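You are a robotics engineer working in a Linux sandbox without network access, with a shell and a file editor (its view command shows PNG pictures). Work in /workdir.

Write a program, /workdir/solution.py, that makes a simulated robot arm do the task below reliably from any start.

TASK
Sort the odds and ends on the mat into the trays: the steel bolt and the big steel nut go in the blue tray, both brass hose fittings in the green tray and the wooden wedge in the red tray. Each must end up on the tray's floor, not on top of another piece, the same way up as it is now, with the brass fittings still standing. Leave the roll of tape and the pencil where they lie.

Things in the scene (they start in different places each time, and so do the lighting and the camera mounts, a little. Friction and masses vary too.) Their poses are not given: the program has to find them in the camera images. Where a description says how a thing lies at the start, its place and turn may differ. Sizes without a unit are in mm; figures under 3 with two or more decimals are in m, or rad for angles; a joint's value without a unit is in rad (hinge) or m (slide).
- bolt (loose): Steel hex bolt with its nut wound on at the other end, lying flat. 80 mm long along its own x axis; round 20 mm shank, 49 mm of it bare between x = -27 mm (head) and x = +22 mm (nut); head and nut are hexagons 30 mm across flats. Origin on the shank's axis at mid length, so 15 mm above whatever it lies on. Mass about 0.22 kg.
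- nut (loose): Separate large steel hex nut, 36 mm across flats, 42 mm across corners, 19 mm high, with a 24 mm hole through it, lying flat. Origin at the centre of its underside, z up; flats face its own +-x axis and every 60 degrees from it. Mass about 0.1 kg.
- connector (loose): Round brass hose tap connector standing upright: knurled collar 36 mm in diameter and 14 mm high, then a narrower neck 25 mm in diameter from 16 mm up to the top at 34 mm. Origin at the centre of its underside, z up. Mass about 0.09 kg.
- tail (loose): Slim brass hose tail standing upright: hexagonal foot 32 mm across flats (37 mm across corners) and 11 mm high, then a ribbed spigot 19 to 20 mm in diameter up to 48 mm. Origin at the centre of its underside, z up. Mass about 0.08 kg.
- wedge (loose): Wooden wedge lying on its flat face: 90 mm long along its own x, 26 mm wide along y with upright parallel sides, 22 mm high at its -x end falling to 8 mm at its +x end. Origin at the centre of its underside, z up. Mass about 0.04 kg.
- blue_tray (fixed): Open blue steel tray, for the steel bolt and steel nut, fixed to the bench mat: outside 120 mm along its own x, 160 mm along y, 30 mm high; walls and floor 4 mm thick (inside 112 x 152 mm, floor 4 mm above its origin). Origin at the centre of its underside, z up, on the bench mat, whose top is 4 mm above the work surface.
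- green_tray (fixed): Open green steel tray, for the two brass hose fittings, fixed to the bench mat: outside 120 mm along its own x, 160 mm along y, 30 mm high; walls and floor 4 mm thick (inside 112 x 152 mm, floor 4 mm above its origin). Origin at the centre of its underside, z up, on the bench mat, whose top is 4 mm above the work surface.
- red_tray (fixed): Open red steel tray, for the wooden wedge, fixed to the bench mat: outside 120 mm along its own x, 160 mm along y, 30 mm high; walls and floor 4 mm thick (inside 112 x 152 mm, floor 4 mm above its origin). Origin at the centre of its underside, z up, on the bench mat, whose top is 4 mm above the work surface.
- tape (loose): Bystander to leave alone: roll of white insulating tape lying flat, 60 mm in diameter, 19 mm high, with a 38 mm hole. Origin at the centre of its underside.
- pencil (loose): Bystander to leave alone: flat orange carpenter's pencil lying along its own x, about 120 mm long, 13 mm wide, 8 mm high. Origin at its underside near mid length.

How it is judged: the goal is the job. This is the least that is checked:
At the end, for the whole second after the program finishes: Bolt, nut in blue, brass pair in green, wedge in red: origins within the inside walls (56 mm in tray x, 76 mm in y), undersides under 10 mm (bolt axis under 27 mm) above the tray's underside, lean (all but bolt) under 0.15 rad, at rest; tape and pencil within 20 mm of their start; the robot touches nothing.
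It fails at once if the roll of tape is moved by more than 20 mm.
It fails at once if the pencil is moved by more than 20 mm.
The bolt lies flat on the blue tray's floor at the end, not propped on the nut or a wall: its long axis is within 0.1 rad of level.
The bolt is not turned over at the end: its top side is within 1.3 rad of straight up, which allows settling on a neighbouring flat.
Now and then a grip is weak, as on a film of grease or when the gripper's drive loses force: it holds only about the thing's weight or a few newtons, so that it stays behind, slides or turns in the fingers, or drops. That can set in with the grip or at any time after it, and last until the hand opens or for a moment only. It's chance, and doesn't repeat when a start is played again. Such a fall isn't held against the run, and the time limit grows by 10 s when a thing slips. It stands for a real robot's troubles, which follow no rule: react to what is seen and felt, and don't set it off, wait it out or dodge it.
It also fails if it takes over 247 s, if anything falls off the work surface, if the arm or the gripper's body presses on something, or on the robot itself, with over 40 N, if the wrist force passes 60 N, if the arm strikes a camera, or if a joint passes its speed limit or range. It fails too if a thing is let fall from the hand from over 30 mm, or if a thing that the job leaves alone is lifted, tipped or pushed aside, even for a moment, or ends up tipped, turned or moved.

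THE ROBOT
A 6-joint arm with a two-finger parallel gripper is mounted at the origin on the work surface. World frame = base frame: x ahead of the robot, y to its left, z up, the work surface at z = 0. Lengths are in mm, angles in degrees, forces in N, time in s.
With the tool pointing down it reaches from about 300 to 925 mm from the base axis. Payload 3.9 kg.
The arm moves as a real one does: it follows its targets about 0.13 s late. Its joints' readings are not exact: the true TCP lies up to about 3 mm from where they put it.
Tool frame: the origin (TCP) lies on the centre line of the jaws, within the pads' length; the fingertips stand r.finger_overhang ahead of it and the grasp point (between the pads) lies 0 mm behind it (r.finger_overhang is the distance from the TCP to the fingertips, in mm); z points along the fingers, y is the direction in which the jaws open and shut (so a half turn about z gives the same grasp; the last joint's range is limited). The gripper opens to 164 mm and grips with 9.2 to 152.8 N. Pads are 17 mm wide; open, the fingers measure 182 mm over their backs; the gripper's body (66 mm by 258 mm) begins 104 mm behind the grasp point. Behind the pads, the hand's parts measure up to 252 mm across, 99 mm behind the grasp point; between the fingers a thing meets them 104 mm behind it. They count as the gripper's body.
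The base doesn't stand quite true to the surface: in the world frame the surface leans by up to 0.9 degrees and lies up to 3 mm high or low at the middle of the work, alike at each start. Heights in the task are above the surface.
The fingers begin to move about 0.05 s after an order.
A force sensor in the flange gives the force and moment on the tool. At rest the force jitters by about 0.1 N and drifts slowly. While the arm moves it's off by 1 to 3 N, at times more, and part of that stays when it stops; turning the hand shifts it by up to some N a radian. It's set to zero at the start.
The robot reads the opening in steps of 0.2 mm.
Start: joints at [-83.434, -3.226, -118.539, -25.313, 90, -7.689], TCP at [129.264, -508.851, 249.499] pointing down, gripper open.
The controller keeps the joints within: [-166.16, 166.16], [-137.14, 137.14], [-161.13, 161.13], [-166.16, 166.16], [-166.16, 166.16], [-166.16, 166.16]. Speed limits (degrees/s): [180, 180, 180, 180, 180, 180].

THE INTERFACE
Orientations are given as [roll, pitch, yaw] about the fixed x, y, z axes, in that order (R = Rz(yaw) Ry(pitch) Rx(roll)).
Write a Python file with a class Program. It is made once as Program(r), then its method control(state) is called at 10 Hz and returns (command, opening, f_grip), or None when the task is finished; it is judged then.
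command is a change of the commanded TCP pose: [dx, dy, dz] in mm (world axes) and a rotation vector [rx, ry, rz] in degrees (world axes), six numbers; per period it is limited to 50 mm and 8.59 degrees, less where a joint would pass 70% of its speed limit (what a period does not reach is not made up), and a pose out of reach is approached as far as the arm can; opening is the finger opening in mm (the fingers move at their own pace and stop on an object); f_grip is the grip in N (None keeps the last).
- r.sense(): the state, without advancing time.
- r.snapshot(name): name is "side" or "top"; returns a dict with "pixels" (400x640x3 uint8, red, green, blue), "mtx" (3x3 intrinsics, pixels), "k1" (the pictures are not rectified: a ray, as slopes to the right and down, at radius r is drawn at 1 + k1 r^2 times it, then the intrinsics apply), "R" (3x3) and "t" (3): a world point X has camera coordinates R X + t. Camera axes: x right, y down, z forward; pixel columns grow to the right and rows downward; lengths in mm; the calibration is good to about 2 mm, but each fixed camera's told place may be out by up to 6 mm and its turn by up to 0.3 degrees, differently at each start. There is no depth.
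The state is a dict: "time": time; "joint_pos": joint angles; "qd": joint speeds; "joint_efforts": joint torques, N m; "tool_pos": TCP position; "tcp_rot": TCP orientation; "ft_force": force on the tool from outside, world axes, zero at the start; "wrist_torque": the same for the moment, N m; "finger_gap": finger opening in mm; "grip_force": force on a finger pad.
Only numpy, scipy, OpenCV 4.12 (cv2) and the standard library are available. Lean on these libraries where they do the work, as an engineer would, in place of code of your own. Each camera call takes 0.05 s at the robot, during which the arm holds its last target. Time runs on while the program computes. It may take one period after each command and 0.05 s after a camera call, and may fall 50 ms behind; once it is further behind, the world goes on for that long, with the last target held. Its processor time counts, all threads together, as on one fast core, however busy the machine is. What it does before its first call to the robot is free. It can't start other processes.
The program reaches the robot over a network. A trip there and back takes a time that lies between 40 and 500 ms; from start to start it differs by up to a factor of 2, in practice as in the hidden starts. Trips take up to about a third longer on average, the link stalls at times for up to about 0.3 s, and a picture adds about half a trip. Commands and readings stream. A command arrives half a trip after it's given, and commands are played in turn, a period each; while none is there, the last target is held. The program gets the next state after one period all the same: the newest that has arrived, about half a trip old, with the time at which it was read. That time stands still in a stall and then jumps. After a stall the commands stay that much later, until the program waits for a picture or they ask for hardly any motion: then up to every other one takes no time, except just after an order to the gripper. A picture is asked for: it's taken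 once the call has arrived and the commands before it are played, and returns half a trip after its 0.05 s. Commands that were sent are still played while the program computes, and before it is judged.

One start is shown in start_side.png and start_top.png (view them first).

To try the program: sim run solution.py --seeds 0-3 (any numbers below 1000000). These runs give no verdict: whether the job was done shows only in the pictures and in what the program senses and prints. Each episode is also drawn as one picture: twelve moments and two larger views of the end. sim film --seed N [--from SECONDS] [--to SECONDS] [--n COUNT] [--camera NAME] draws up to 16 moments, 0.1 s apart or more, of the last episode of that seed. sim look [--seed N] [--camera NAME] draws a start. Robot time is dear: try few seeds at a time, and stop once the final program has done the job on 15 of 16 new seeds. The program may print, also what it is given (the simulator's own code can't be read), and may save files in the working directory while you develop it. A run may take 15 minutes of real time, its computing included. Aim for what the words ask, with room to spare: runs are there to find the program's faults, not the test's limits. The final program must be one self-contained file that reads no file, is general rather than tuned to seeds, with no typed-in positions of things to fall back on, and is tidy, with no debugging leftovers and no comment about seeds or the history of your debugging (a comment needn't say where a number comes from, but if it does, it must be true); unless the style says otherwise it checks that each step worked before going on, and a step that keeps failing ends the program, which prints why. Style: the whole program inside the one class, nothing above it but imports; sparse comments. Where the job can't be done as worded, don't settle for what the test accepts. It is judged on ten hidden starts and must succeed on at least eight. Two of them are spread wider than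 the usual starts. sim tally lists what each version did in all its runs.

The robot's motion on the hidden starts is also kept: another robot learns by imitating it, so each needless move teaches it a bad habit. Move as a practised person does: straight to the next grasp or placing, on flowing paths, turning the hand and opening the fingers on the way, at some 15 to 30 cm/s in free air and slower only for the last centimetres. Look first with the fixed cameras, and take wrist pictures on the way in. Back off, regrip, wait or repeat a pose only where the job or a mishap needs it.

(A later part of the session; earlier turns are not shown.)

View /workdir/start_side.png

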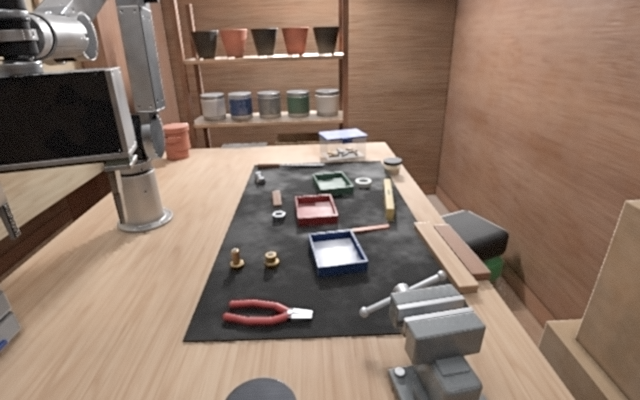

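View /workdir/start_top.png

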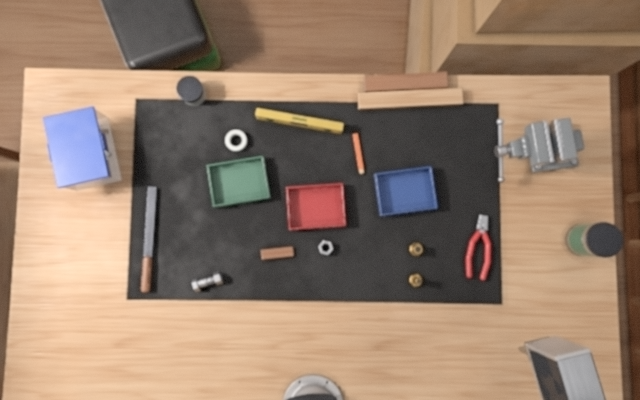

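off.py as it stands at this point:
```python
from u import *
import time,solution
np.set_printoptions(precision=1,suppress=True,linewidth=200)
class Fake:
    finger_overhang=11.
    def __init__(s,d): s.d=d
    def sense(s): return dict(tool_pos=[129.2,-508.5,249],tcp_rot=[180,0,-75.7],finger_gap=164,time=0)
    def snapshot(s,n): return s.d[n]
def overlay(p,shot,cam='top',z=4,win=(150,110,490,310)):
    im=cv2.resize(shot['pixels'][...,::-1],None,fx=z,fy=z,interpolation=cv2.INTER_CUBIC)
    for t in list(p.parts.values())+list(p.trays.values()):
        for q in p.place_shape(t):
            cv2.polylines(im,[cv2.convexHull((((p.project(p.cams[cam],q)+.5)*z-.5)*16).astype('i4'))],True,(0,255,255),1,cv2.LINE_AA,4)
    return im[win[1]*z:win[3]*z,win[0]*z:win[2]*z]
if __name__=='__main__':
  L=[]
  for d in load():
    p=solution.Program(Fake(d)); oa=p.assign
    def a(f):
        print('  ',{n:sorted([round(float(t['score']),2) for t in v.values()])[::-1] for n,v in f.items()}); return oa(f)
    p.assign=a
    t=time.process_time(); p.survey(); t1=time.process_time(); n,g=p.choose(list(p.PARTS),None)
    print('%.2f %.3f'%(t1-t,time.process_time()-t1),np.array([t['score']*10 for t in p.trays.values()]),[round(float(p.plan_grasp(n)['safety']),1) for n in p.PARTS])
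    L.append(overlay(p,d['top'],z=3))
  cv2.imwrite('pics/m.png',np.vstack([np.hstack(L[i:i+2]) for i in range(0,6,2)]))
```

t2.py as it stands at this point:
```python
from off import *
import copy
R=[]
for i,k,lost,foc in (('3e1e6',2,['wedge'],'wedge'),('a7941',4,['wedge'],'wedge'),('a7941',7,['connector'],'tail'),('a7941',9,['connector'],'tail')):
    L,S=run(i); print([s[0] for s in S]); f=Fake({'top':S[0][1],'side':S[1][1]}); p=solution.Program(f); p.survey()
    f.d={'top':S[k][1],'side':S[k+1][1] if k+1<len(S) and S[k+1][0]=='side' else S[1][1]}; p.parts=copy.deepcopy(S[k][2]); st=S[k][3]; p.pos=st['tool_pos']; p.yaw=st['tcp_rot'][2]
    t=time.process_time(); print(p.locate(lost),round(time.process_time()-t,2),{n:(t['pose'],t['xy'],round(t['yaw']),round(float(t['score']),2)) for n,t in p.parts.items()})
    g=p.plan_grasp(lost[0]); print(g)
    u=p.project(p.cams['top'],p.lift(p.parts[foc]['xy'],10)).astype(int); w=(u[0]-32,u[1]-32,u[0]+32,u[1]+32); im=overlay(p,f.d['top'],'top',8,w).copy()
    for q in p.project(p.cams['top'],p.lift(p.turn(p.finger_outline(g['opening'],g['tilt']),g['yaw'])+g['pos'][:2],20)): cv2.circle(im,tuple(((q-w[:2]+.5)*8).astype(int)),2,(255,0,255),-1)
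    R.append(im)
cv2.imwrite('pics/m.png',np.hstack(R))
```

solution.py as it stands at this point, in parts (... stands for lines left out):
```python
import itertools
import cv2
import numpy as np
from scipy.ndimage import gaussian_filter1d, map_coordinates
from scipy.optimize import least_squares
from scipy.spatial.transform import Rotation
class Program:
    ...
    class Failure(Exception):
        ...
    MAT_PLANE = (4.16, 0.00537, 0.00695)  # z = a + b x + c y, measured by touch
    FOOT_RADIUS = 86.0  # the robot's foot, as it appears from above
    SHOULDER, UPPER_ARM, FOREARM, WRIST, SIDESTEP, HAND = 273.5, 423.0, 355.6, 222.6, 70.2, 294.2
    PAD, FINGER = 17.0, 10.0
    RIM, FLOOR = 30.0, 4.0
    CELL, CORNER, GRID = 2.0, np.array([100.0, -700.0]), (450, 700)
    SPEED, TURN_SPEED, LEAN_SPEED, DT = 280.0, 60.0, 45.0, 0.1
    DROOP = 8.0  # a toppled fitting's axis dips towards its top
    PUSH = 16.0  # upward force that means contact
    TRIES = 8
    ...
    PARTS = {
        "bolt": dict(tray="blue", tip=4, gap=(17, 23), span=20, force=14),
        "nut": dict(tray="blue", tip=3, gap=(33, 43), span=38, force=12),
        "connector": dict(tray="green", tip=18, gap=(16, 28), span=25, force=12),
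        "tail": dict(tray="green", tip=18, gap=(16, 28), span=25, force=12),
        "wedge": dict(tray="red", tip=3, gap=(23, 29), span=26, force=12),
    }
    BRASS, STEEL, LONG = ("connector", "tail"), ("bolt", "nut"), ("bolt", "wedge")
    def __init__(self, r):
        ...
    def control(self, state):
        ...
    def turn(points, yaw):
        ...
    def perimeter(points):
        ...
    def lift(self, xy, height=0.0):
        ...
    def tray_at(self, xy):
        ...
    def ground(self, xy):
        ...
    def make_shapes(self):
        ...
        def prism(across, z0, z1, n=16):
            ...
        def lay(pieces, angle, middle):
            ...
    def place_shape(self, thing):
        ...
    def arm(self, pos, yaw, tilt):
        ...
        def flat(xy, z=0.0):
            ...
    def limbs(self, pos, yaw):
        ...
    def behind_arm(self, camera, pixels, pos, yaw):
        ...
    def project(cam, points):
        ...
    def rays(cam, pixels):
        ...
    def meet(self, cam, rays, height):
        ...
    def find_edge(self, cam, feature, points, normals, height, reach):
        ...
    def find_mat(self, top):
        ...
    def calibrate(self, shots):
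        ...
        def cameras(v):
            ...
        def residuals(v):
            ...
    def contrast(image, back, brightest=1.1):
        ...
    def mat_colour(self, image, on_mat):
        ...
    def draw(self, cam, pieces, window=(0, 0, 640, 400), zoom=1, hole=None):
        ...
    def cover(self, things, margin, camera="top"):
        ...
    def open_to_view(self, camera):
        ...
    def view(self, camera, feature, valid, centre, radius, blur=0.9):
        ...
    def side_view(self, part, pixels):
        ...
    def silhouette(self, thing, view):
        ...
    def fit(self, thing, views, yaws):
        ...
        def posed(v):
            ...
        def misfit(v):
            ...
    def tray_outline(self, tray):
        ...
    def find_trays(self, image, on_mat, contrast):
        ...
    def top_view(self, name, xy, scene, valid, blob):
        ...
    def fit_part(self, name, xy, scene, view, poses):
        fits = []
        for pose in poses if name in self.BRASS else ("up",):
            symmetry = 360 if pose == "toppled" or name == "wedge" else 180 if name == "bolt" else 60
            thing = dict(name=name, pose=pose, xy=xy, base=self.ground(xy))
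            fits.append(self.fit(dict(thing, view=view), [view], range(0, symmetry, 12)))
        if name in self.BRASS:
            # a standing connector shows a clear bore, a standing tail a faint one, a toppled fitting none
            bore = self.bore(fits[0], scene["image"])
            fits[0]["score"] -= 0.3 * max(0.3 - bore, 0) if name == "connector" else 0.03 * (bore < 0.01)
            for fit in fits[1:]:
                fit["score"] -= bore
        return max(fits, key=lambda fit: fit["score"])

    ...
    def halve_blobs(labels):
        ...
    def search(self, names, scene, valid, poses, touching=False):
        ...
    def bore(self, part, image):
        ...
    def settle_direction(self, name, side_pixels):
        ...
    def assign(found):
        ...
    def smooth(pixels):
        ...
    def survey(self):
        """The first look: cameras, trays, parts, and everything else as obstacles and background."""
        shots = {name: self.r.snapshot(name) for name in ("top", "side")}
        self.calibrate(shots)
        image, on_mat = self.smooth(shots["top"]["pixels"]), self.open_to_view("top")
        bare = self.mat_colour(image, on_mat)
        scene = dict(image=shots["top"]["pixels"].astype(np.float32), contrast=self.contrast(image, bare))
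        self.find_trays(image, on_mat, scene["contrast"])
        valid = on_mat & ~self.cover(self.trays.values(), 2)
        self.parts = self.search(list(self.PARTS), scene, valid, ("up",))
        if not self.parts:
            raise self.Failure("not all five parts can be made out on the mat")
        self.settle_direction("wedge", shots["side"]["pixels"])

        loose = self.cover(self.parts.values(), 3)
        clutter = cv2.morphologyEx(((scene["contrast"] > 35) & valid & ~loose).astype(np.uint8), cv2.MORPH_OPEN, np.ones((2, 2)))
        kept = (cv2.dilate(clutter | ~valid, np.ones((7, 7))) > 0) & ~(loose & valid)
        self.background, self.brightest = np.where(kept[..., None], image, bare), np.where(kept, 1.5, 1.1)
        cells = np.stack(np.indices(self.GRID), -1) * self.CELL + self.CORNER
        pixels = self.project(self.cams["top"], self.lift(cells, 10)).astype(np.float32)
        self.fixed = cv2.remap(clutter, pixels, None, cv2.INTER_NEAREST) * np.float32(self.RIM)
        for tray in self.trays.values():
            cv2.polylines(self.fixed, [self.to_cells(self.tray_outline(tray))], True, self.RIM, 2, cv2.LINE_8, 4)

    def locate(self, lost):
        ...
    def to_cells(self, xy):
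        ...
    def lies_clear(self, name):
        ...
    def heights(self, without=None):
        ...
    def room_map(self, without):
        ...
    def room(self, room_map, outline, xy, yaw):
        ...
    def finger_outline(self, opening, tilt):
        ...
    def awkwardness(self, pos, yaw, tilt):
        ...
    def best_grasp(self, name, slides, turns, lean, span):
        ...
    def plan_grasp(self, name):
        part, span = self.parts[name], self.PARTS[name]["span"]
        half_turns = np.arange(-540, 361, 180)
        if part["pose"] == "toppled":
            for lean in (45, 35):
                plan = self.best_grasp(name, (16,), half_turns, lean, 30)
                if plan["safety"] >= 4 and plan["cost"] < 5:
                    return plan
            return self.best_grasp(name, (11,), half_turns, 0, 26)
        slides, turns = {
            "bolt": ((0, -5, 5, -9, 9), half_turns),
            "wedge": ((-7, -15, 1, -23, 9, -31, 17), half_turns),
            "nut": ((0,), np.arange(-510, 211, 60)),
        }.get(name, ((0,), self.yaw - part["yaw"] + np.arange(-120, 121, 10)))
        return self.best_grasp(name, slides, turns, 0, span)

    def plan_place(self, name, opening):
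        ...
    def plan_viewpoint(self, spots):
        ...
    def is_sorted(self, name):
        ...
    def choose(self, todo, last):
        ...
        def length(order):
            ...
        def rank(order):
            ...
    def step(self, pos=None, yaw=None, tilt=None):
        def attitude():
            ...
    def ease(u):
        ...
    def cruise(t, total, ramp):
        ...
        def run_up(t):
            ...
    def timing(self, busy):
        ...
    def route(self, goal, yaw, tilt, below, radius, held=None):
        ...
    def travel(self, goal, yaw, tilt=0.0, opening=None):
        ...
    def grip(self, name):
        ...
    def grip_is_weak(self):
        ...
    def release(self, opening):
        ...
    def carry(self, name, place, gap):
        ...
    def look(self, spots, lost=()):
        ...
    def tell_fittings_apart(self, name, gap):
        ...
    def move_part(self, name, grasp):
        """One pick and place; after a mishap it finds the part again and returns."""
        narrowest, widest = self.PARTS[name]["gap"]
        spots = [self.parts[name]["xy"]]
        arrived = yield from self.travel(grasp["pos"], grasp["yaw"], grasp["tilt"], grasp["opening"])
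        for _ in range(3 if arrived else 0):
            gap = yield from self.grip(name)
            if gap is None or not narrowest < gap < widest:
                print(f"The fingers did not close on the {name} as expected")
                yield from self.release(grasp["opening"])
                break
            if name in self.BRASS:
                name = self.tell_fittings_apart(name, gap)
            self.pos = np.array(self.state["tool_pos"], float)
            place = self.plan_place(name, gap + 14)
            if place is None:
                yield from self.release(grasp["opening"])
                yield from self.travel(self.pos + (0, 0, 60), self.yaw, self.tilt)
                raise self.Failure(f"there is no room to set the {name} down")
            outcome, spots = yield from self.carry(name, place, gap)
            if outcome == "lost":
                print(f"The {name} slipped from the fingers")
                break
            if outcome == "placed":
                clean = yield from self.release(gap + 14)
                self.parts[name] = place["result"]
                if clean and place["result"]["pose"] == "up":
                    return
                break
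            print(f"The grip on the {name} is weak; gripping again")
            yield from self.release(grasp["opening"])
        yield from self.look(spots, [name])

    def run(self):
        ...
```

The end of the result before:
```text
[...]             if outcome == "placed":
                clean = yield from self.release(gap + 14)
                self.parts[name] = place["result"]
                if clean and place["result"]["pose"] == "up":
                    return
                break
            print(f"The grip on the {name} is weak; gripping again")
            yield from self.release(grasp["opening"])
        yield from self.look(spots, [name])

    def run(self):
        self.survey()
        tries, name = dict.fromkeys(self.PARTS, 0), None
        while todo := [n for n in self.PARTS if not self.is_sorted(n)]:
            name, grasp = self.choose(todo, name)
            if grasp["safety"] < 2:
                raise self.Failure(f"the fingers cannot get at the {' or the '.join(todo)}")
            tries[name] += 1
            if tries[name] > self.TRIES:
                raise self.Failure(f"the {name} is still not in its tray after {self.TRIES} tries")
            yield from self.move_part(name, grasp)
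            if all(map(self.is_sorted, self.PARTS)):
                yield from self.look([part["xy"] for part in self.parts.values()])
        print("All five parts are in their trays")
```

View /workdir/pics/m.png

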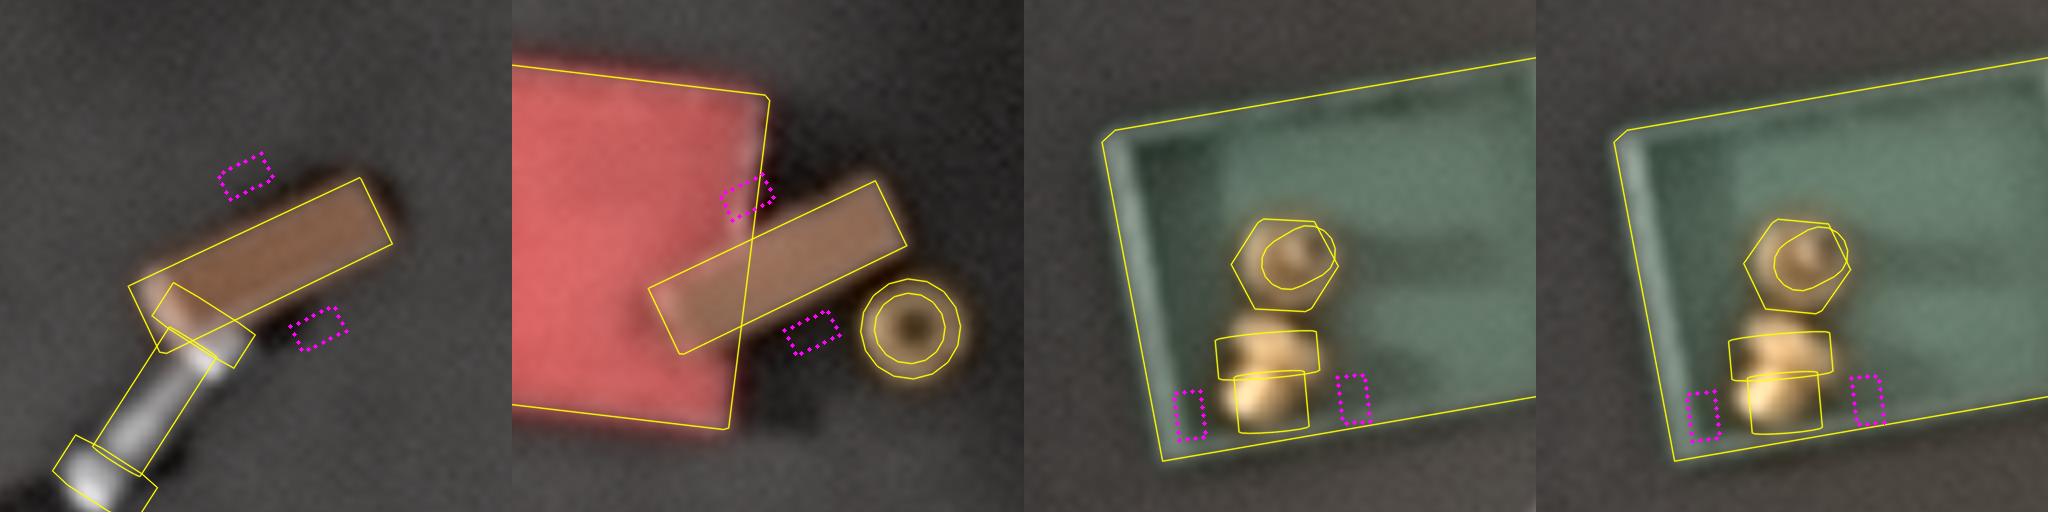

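```bash
cd /workdir; python3 - <<'E'
s=open('solution.py').read()
def sub(a,b):
    global s
    assert s.count(a)==1,a
    s=s.replace(a,b)
sub('''            return self.best_grasp(name, (11,), half_turns, 0, 26)
''','''            by_neck = self.best_grasp(name, (11,), half_turns, 0, 26)
            by_foot = self.best_grasp(name, (-8, -2, -14), half_turns, 0, 37)
            return by_neck if by_neck["safety"] >= min(4, by_foot["safety"]) else dict(by_foot, gap=(16, 39))
''')
sub('''narrowest, widest = self.PARTS[name]["gap"]''','''narrowest, widest = grasp.get("gap", self.PARTS[name]["gap"])''')
sub("            if name in self.BRASS:\n                name = self.tell","            if name in self.BRASS and gap < 28:\n                name = self.tell")
sub('''        clutter = cv2.morphologyEx(((scene["contrast"] > 35) & valid & ~loose).astype(np.uint8), cv2.MORPH_OPEN, np.ones((2, 2)))
''','''        clutter = ((scene["contrast"] > 30) & valid & ~loose).astype(np.uint8)
        for operation, size in ((cv2.MORPH_CLOSE, 5), (cv2.MORPH_OPEN, 3)):
            clutter = cv2.morphologyEx(clutter, operation, np.ones((size, size)))
''')
open('solution.py','w').write(s)
E
python3 t2.py | grep pos; sed -n 262,640p solution.py; awk 'length>120{print FILENAME": "FNR": "length}' solution.py | tr '\n' ' '
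cat > v4.py <<'E'
from off import *
I=[];S=[]
for i,d in enumerate(load()):
    p=solution.Program(Fake(d)); p.survey(); S.append(min(p.plan_grasp(n)['safety'] for n in p.PARTS))
    if i in (7,36,14,5,24,33,39,13,20): I.append(cv2.applyColorMap((p.heights()*5).astype('u1')[70:400,70:630][::-1,::-1].copy(),cv2.COLORMAP_TURBO))
print(np.array(S)); cv2.imwrite('pics/m.png',np.vstack([np.hstack(I[i:i+3]) for i in (0,3,6)]))
E
python3 v4.py
```

View /workdir/pics/m.png

```text
{'pos': array([488.4,  89.2,  21.4]), 'yaw': np.float64(-64.1461054593965), 'tilt': 0, 'opening': 50, 'safety': np.float32(12.0), 'cost': np.float64(-14.324275809272885)}
{'pos': array([465.6,  73.7,  21.2]), 'yaw': np.float64(-63.07438180017948), 'tilt': 0, 'opening': 44, 'safety': np.float32(0.0), 'cost': np.float64(0.9832374717977062)}
{'pos': array([ 567.2, -286.3,   23.2]), 'yaw': np.float64(-173.1797828320147), 'tilt': 0, 'opening': 45, 'safety': np.float32(2.9910476), 'cost': np.float64(-2.9329594788065476), 'gap': (16, 39)}
{'pos': array([ 566.9, -286.7,   23.2]), 'yaw': np.float64(-173.25523766892806), 'tilt': 0, 'opening': 45, 'safety': np.float32(3.4602897), 'cost': np.float64(-3.5416965240071914), 'gap': (16, 39)}

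    # ---------- finding things ----------

    @staticmethod
    def contrast(image, back, brightest=1.1):
        """Colour distance from the background that a shadow does not explain."""
        gain = np.clip((image * back).sum(-1) / ((back * back).sum(-1) + 1), 0.35, brightest)
        return np.linalg.norm(image - gain[..., None] * back, axis=-1)

    def mat_colour(self, image, on_mat):
        back = np.median(image[on_mat], 0) * np.ones_like(image)
        for sigma, limit in ((6, 45), (2.5, 18)):
            bare = cv2.erode(((self.contrast(image, back) < limit) & on_mat).astype(np.uint8), np.ones((5, 5)))
            bare = (bare * (image.sum(-1) > 0.8 * back.sum(-1))).astype(np.float32)[..., None]
            small = cv2.resize(np.dstack([image * bare, bare]), None, fx=0.25, fy=0.25, interpolation=cv2.INTER_AREA)
            smooth = cv2.resize(cv2.GaussianBlur(small, (0, 0), sigma), image.shape[1::-1])
            back = (smooth[..., :3] + 0.01 * back) / (smooth[..., 3:] + 0.01)
        return back

    def draw(self, cam, pieces, window=(0, 0, 640, 400), zoom=1, hole=None):
        x0, y0, x1, y1 = window
        canvas = np.zeros(((y1 - y0) * zoom, (x1 - x0) * zoom), np.uint8)
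        for piece, shade in [(p, 255) for p in pieces] + ([] if hole is None else [(hole, 0)]):
            px = (self.project(cam, piece) - (x0, y0) + 0.5) * zoom - 0.5
            cv2.fillConvexPoly(canvas, cv2.convexHull(np.round(px * 16).astype(np.int32)), shade, cv2.LINE_AA, 4)
        return canvas

    def cover(self, things, margin, camera="top"):
        mask = self.draw(self.cams[camera], [p for t in things for p in self.place_shape(t)])
        return cv2.dilate(mask, cv2.getStructuringElement(cv2.MORPH_ELLIPSE, (2 * margin + 1,) * 2)) > 127

    def open_to_view(self, camera):
        """Where the camera sees the mat, or things on it, rather than the arm."""
        grid = np.stack(np.meshgrid(np.arange(1.5, 640, 4), np.arange(1.5, 400, 4)), -1)
        hidden = self.behind_arm(camera, grid.reshape(-1, 2), self.pos[None], self.yaw).reshape(grid.shape[:2])
        return (self.draw(self.cams[camera], [self.lift(self.mat)]) > 127) & ~hidden.repeat(4, 0).repeat(4, 1)

    def view(self, camera, feature, valid, centre, radius, blur=0.9):
        """A window of a feature picture round a point, for comparing with silhouettes."""
        cam = self.cams[camera]
        middle = self.project(cam, centre)
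        half = radius * cam["mtx"][0, 0] / (cam["R"] @ centre + cam["t"])[2] + 3
        x0, y0 = np.clip(middle - half, 0, (630, 390)).astype(int)
        x1, y1 = np.clip(middle + half, (x0 + 4, y0 + 4), (640, 400)).astype(int)
        return dict(cam=cam, window=(x0, y0, x1, y1), blur=blur, seen=feature[y0:y1, x0:x1], valid=valid[y0:y1, x0:x1])

    def side_view(self, part, pixels):
        """The yellow of a brass or wooden part from the side, less what stands in front of it."""
        cam, centre = self.cams["side"], self.lift(part["xy"], part["base"] + 18)
        yellow = np.maximum(pixels[..., :2].min(-1).astype(np.float32) - pixels[..., 2], 0)
        yellow = cv2.morphologyEx(yellow, cv2.MORPH_TOPHAT, np.ones((25, 25)))
        others = [p for p in self.parts.values() if p is not part]
        fronts = []
        for tray in self.trays.values():
            corners = self.tray_outline(tray)
            posts = np.vstack([np.linspace(a, b, 4, endpoint=False) for a, b in zip(corners, np.roll(corners, -1, 0))])
            for ends in np.stack([posts, np.roll(posts, -1, 0)], 1):
                if (self.lift(ends.mean(0), 18) - centre) @ cam["R"][2] < 0:
                    fronts.append(np.vstack([self.lift(ends), self.lift(ends, self.RIM)]))
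        walls = cv2.dilate(self.draw(cam, fronts), np.ones((3, 3))) > 127
        valid = self.open_to_view("side") & ~walls & ~self.cover(others, 2, "side")
        view = self.view("side", yellow, valid, centre, 60 if part["name"] == "wedge" else 40, 1.3)
        level = np.percentile(np.r_[0, view["seen"][view["valid"] & (view["seen"] > 4)]], 70)
        return dict(view, seen=np.clip(view["seen"] / max(level, 8), 0, 1))

    def silhouette(self, thing, view):
        pieces, hole = self.place_shape(thing), None
        if thing["name"] == "nut":
            face = pieces[0][1::2]
            hole = face.mean(0) + 0.6 * (face - face.mean(0))
        canvas = self.draw(view["cam"], pieces, view["window"], 3, hole)
        canvas = cv2.resize(canvas, view["seen"].shape[::-1], interpolation=cv2.INTER_AREA)
        return cv2.GaussianBlur(canvas.astype(np.float32) / 255, (0, 0), view["blur"])

    def fit(self, thing, views, yaws):
        """Refines a thing's place and turn; its score is the overlap of silhouette and picture."""
        def posed(v):
            return dict(thing, xy=v[:2], yaw=v[2] % 360)

        def misfit(v):
            return np.concatenate([(self.silhouette(posed(v), w) - w["seen"])[w["valid"]] for w in views])

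        v = min((np.r_[thing["xy"], yaw] for yaw in yaws), key=lambda v: (misfit(v) ** 2).sum())
        probes, miss = np.diag([1.0, 1.0, 3.0]), misfit(v)
        for _ in range(6):
            slope = np.stack([(misfit(v + d) - misfit(v - d)) / 2 for d in probes], 1)
            step = np.clip(-np.linalg.solve(slope.T @ slope + 0.02 * np.eye(3), slope.T @ miss), -4, 4)
            v = v + probes @ step
            miss = misfit(v)
            if np.abs(step).max() < 0.2:
                break
        seen = np.concatenate([w["seen"][w["valid"]] for w in views])
        common = (seen * (seen + miss)).sum()
        outline = self.silhouette(posed(v), views[0])
        visible = outline[views[0]["valid"]].sum() / (outline.sum() + 1e-6)
        return dict(posed(v), score=min(1, visible + 0.2) * common / (common + (miss ** 2).sum() + 1e-6))

    def tray_outline(self, tray):
        return self.turn(np.array([[-58.0, -78], [-58, 78], [58, 78], [58, -78]]), tray["yaw"]) + tray["xy"]

    def find_trays(self, image, on_mat, contrast):
        top = self.cams["top"]
        tint = image / (image.sum(-1, keepdims=True) + 20)
        red, green, blue = np.moveaxis(tint - np.median(tint[on_mat], 0), -1, 0)
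        hues = dict(red=(red - np.maximum(green, blue)) / 3, blue=(blue - np.maximum(red, green)) / 1.5,
                    green=np.minimum(green - red, 2 * (green - blue)))
        for name, hue in hues.items():
            mask = cv2.morphologyEx(((hue > 0.03) & on_mat).astype(np.uint8), cv2.MORPH_OPEN, np.ones((15, 15)))
            count, labels, stats, centres = cv2.connectedComponentsWithStats(mask)
            if count < 2:
                raise self.Failure(f"the {name} tray is not to be seen")
            largest = 1 + stats[1:, cv2.CC_STAT_AREA].argmax()
            blob = labels == largest
            xy = self.meet(top, self.rays(top, centres[largest]), 20)[0]
            near = cv2.dilate(blob.astype(np.uint8), np.ones((9, 9))) > 0
            feature = np.clip(hue / np.median(hue[blob]) + (contrast - 10).clip(0) / 80, 0, 1) * near
            view = self.view("top", feature, on_mat, self.lift(xy, 15), 115, 1.2)
            tray = self.fit(dict(name="tray", pose="up", xy=xy, base=0.0), [view], range(-90, 90, 10))
            if tray["score"] < 0.75:
                raise self.Failure(f"the {name} patch does not look like a tray")
            self.trays[name] = tray

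    def top_view(self, name, xy, scene, valid, blob):
        contrast = scene["contrast"]
        feature = np.clip((contrast - 10) / max(0.8 * np.median(contrast[blob]) - 10, 10), 0, 1)
        return self.view("top", feature, valid, self.lift(xy, 15), 65 if name in self.LONG else 42)

    def fit_part(self, name, xy, scene, view, poses):
        fits = []
        for pose in poses if name in self.BRASS else ("up",):
            symmetry = 360 if pose == "toppled" or name == "wedge" else 180 if name == "bolt" else 60
            thing = dict(name=name, pose=pose, xy=xy, base=self.ground(xy))
            fits.append(self.fit(dict(thing, view=view), [view], range(0, symmetry, 12)))
        if name in self.BRASS:
            # a standing connector shows a clear bore, a standing tail a faint one, a toppled fitting none
            bore = self.bore(fits[0], scene["image"])
            fits[0]["score"] -= 0.3 * max(0.3 - bore, 0) if name == "connector" else 0.03 * (bore < 0.01)
            for fit in fits[1:]:
                fit["score"] -= bore
        return max(fits, key=lambda fit: fit["score"])

    @staticmethod
    def halve_blobs(labels):
        """Cuts each large blob across its length, for parts that touch."""
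        labels = labels.copy()
        for i in np.flatnonzero(np.bincount(labels.ravel())[1:] > 260) + 1:
            cells = np.argwhere(labels == i)
            spread = cells - cells.mean(0)
            half = cells[spread @ np.linalg.svd(spread, full_matrices=False)[2][0] > 0]
            labels[tuple(half.T)] = labels.max() + 1
        return labels

    def search(self, names, scene, valid, poses, touching=False):
        """Finds the named parts among the blobs of the top picture, or returns None."""
        top = self.cams["top"]
        labels = cv2.connectedComponents(((scene["contrast"] > 30) & valid).astype(np.uint8))[1]
        if touching:
            labels = self.halve_blobs(labels)
        found = {name: {} for name in names}
        for i, area in enumerate(np.bincount(labels.ravel())):
            if not 50 < area < 750:
                continue
            blob = labels == i
            xy = self.meet(top, self.rays(top, np.argwhere(blob).mean(0)[::-1]), 15)[0]
            red, _, blue = scene["image"][blob].mean(0)
            warm = (red - blue) / (red + blue) > 0.13
            # glare on the mat is fainter than any part
            boldness = min(1, np.percentile(scene["contrast"][blob], 75) / (35 if self.tray_at(xy) else 75))
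            others = cv2.dilate(((labels > 0) & ~blob).astype(np.uint8), np.ones((3, 3))) > 0
            for name in names:
                wrong_colour = warm == (name in self.STEEL) and not self.tray_at(xy)
                if not wrong_colour and (area > 110 if name in self.LONG else area < 380):
                    view = self.top_view(name, xy, scene, valid & ~others, blob)
                    found[name][i] = self.fit_part(name, xy, scene, view, poses)
                    found[name][i]["score"] *= boldness
        return self.assign(found)

    def bore(self, part, image):
        """How much darker than its rim, all the way round, the top of an upright fitting is."""
        spots = np.stack(np.meshgrid(np.linspace(-1.5, 1.5, 7), np.linspace(-1.5, 1.5, 7)), -1).reshape(-1, 2)
        tops = self.project(self.cams["top"], self.lift(np.tile(part["xy"], (2, 1)), part["base"] + np.array([32, 45])))
        spots = (tops[:, None] + spots).reshape(-1, 2)
        spokes = self.turn(np.array([[0.0, 0], [2, 0], [3, 0], [4, 0]]), np.arange(0, 360, 30)[:, None])
        px = spots[:, None, None] + spokes
        red = map_coordinates(image[..., 0], [px[..., 1], px[..., 0]], order=1)
        return (1 - red[:, 0, 0] / red.max(2).min(1)).max()

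    def settle_direction(self, name, side_pixels):
        """Finds which way the wedge or a toppled fitting points, which the top picture leaves in doubt."""
        part = self.parts[name]
        views = [part["view"], self.side_view(part, side_pixels)]
        turns = (0, 180) if name == "wedge" else range(0, 360, 45)
        best = max((self.fit(part, views, [part["yaw"] + turn]) for turn in turns), key=lambda fit: fit["score"])
        self.parts[name] = self.fit(best, views[:1], [best["yaw"]]) if name == "wedge" else best

    @staticmethod
    def assign(found):
        """One blob for each part, with the best total score."""
        names = list(found)
        choices = [ids for ids in itertools.product(*(found[n] for n in names)) if len(set(ids)) == len(ids)]
        if not choices:
            return None
        ids = max(choices, key=lambda ids: sum(found[n][i]["score"] for n, i in zip(names, ids)))
        parts = {n: found[n][i] for n, i in zip(names, ids)}
        return parts if all(p["score"] > 0.45 for p in parts.values()) else None

    @staticmethod
    def smooth(pixels):
        return cv2.GaussianBlur(pixels.astype(np.float32), (0, 0), 0.5)

    def survey(self):
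        """The first look: cameras, trays, parts, and everything else as obstacles and background."""
        shots = {name: self.r.snapshot(name) for name in ("top", "side")}
        self.calibrate(shots)
        image, on_mat = self.smooth(shots["top"]["pixels"]), self.open_to_view("top")
        bare = self.mat_colour(image, on_mat)
        scene = dict(image=shots["top"]["pixels"].astype(np.float32), contrast=self.contrast(image, bare))
        self.find_trays(image, on_mat, scene["contrast"])
        valid = on_mat & ~self.cover(self.trays.values(), 2)
        self.parts = self.search(list(self.PARTS), scene, valid, ("up",))
        if not self.parts:
            raise self.Failure("not all five parts can be made out on the mat")
        self.settle_direction("wedge", shots["side"]["pixels"])

        loose = self.cover(self.parts.values(), 3)
        clutter = ((scene["contrast"] > 30) & valid & ~loose).astype(np.uint8)
        for operation, size in ((cv2.MORPH_CLOSE, 5), (cv2.MORPH_OPEN, 3)):
            clutter = cv2.morphologyEx(clutter, operation, np.ones((size, size)))
        kept = (cv2.dilate(clutter | ~valid, np.ones((7, 7))) > 0) & ~(loose & valid)
        self.background, self.brightest = np.where(kept[..., None], image, bare), np.where(kept, 1.5, 1.1)
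        cells = np.stack(np.indices(self.GRID), -1) * self.CELL + self.CORNER
        pixels = self.project(self.cams["top"], self.lift(cells, 10)).astype(np.float32)
        self.fixed = cv2.remap(clutter, pixels, None, cv2.INTER_NEAREST) * np.float32(self.RIM)
        for tray in self.trays.values():
            cv2.polylines(self.fixed, [self.to_cells(self.tray_outline(tray))], True, self.RIM, 2, cv2.LINE_8, 4)

    def locate(self, lost):
        """Checks every part in view against a new picture; returns those that cannot be found."""
        pixels = self.r.snapshot("top")["pixels"]
        scene = dict(image=pixels.astype(np.float32), contrast=self.contrast(self.smooth(pixels), self.background, self.brightest))
        poses, valid, missing = ("up", "toppled"), self.open_to_view("top"), list(lost)
        for name, part in self.parts.items():
            blob = self.cover([part], 0)
            if name in lost or valid[blob].mean() < 0.9:
                continue
            others = self.cover([p for n, p in self.parts.items() if n != name and n not in lost], 3)
            view = self.top_view(name, part["xy"], scene, valid & ~others & self.cover([part], 5), blob)
            fit = (self.fit_part(name, part["xy"], scene, view, poses) if name in self.BRASS
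                   else self.fit(part, [view], [part["yaw"]]))
            if fit["pose"] == "up" and fit["score"] > 0.55 and np.linalg.norm(fit["xy"] - part["xy"]) < 6:
                self.parts[name] = fit
            else:
                missing.append(name)
        known = self.cover([p for n, p in self.parts.items() if n not in missing], 3)
        found = self.search(missing, scene, valid & ~known, poses)
        if found is None and len(missing) > 1:
            found = self.search(missing, scene, valid & ~known, poses, touching=True)
        if found is None:
            return missing
        wedge = self.parts["wedge"]
        self.parts.update(found)
        doubtful = [n for n in missing if found[n]["pose"] == "toppled"]
        if "wedge" in found:
            # a wedge that stayed behind still points the same way
            if np.linalg.norm(found["wedge"]["xy"] - wedge["xy"]) > 10:
                doubtful.append("wedge")
            elif np.cos(np.radians(found["wedge"]["yaw"] - wedge["yaw"])) < 0:
                found["wedge"]["yaw"] = (found["wedge"]["yaw"] + 180) % 360
        if doubtful:
            side_pixels = self.r.snapshot("side")["pixels"]
            for name in doubtful:
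                self.settle_direction(name, side_pixels)
        for name, part in self.parts.items():
            part["propped"] = not self.lies_clear(name)
        return []

    # ---------- planning ----------

    def to_cells(self, xy):
        return np.round((xy - self.CORNER)[..., ::-1] / self.CELL * 16).astype(np.int32)

    def lies_clear(self, name):
        part = self.parts[name]
        rim = self.perimeter(np.vstack(self.shapes[name, part["pose"]]))
        core = self.turn(rim - np.clip(rim, -4, 4), part["yaw"]) + part["xy"]
        return not map_coordinates(self.heights(name), ((core - self.CORNER) / self.CELL).T, order=0).any()

    def heights(self, without=None):
        heights = self.fixed.copy()
        for name, part in self.parts.items():
            if name != without:
                top = max(p[:, 2].max() for p in self.shapes["tail" if name in self.BRASS else name, part["pose"]])
                top += part["base"] + self.RIM * part.get("propped", False)
                for piece in self.place_shape(part):
                    cv2.fillConvexPoly(heights, cv2.convexHull(self.to_cells(piece[:, :2])), float(top), cv2.LINE_8, 4)
        return heights

    def room_map(self, without):
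        free = (self.heights(without) == 0).astype(np.uint8)
        return cv2.distanceTransform(free, cv2.DIST_L2, 5) * self.CELL

    def room(self, room_map, outline, xy, yaw):
        """The least free distance round an outline, for each of many places and turns."""
        cells = (self.turn(outline, yaw[:, None]) + xy[:, None] - self.CORNER) / self.CELL
        return map_coordinates(room_map, np.moveaxis(cells, -1, 0), order=1).min(1)

    def finger_outline(self, opening, tilt):
        """The fingers seen from above, as far up as they could meet anything."""
        xs = (-self.PAD / 2, self.PAD / 2) if tilt == 0 else np.sign(tilt) * np.array([-14, 34])
        finger = self.perimeter(np.array([(x, opening / 2 + d) for x in xs for d in (0, self.FINGER)]))
        return np.vstack([finger, finger * (1, -1)])

    def awkwardness(self, pos, yaw, tilt):
        """A cost for poses out of reach, or with the hand's body past the mat's far or side edges."""
        arm = self.arm(pos, yaw, tilt)
        ends = (pos + 150 * arm["back"])[:, None] + np.array([-135, 135])[:, None] * arm["jaws"][:, None]
        past = np.maximum(ends[..., 0] - self.mat[:, 0].max(), np.abs(ends[..., 1]) - np.abs(self.mat[:, 1]).max())
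        raised = self.arm(pos + (0, 0, 70), yaw, tilt)
        return 1000 * ~(arm["ok"] & raised["ok"]) + (past.max(1) + 40 * (tilt != 0)).clip(0) * (0.3 if tilt else 0.05)

    def best_grasp(self, name, slides, turns, lean, span):
        """The best of some grasps, given along the part's own x axis and as turns from it."""
        part, room_map, plans = self.parts[name], self.room_map(name), []
        reach, angle = self.r.finger_overhang, np.radians(lean)
        tip = self.PARTS[name]["tip"] if part["pose"] == "up" else 3
        height = part["base"] + tip + reach * np.cos(angle) + self.PAD / 2 * np.sin(angle)
        slide = np.array(slides, float)
        pos = self.lift(part["xy"] + self.turn(np.c_[slide, 0 * slide], part["yaw"]), height)
        jaws = {tilt: [(play, np.linspace((0, -span / 2 - play), (0, span / 2 + play), 20), self.finger_outline(span + 2 * play, tilt))
                       for play in (12, 9, 6, 4, 2.5)] for tilt in {lean, -lean}}
        for turn in turns:
            yaw, tilt = np.full(len(pos), part["yaw"] + turn), lean * round(np.cos(np.radians(turn)))
            effort = self.awkwardness(pos, yaw, tilt) + 0.02 * np.abs(yaw - self.yaw) + 0.1 * np.abs(slide - slide[0])
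            for play, between, fingers in jaws[tilt]:
                room = self.room(room_map, fingers, pos[:, :2], yaw)
                possible = (effort < 1000) & (self.room(room_map, between, pos[:, :2], yaw) > 0)
                safety = np.where(possible, np.minimum(room, play), -20)
                cost = effort - safety - 0.3 * np.minimum(room, 14)
                i = cost.argmin()
                plans.append(dict(pos=pos[i], yaw=yaw[i], tilt=tilt, opening=span + 2 * play, safety=safety[i], cost=cost[i]))
        return min(plans, key=lambda plan: plan["cost"])

    def plan_grasp(self, name):
        part, span = self.parts[name], self.PARTS[name]["span"]
        half_turns = np.arange(-540, 361, 180)
        if part["pose"] == "toppled":
            for lean in (45, 35):
                plan = self.best_grasp(name, (16,), half_turns, lean, 30)
                if plan["safety"] >= 4 and plan["cost"] < 5:
                    return plan
            by_neck = self.best_grasp(name, (11,), half_turns, 0, 26)
            by_foot = self.best_grasp(name, (-8, -2, -14), half_turns, 0, 37)
            return by_neck if by_neck["safety"] >= min(4, by_foot["safety"]) else dict(by_foot, gap=(16, 39))
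        slides, turns = {
            "bolt": ((0, -5, 5, -9, 9), half_turns),
            "wedge": ((-7, -15, 1, -23, 9, -31, 17), half_turns),
            "nut": ((0,), np.arange(-510, 211, 60)),
        }.get(name, ((0,), self.yaw - part["yaw"] + np.arange(-120, 121, 10)))
        return self.best_grasp(name, slides, turns, 0, span)

    def plan_place(self, name, opening):
        """Where to set the held part down.

        A toppled fitting taken with a leaning hand is stood up on the way. Taken from straight
        above, it is laid on the mat where a leaning hand can get at it.
        """
        part, colour = self.parts[name], self.PARTS[name]["tray"]
        tilt = -np.sign(self.tilt) * min(55, 90 + self.DROOP - abs(self.tilt))
        held = np.vstack(self.place_shape(part)) - self.pos
        held = Rotation.from_euler("zy", (-self.yaw, tilt - self.tilt), degrees=True).apply(held)
        outline = np.vstack([self.perimeter(held), self.finger_outline(opening, tilt)])
        pose = "up" if self.tilt else part["pose"]
        if pose == "up":
            shared = any(n != name and s["tray"] == colour and not self.is_sorted(n) for n, s in self.PARTS.items())
            turns = np.arange(-180, 181, 15) if self.tilt else np.arange(-90, 91, 7.5)
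            x, y, turn = np.array(list(itertools.product(range(-32, 33, 8), range(-54, 55, 9), turns))).T
            xy = self.trays[colour]["xy"] + self.turn(np.c_[x, y], self.trays[colour]["yaw"])
            # the first of a pair leaves half of the tray free
            base, enough, greed = self.FLOOR, 20, shared * (36 - np.abs(y)).clip(0)
solution.py: 105: 123 solution.py: 135: 125 solution.py: 501: 131 solution.py: 590: 135 solution.py: 601: 126 solution.py: 663: 122 solution.py: 669: 125 solution.py: 771: 126 solution.py: 812: 126 solution.py: 846: 123 [12. 12. 12. 12. 12. 12. 12. 12. 12. 12. 12. 12. 12. 12. 12. 12. 12. 12. 12. 12. 12. 12. 12. 12. 12. 12. 12. 12. 12. 12. 12. 12. 12. 12. 12. 12. 12. 12. 12. 12. 12. 12. 12. 12.]
```

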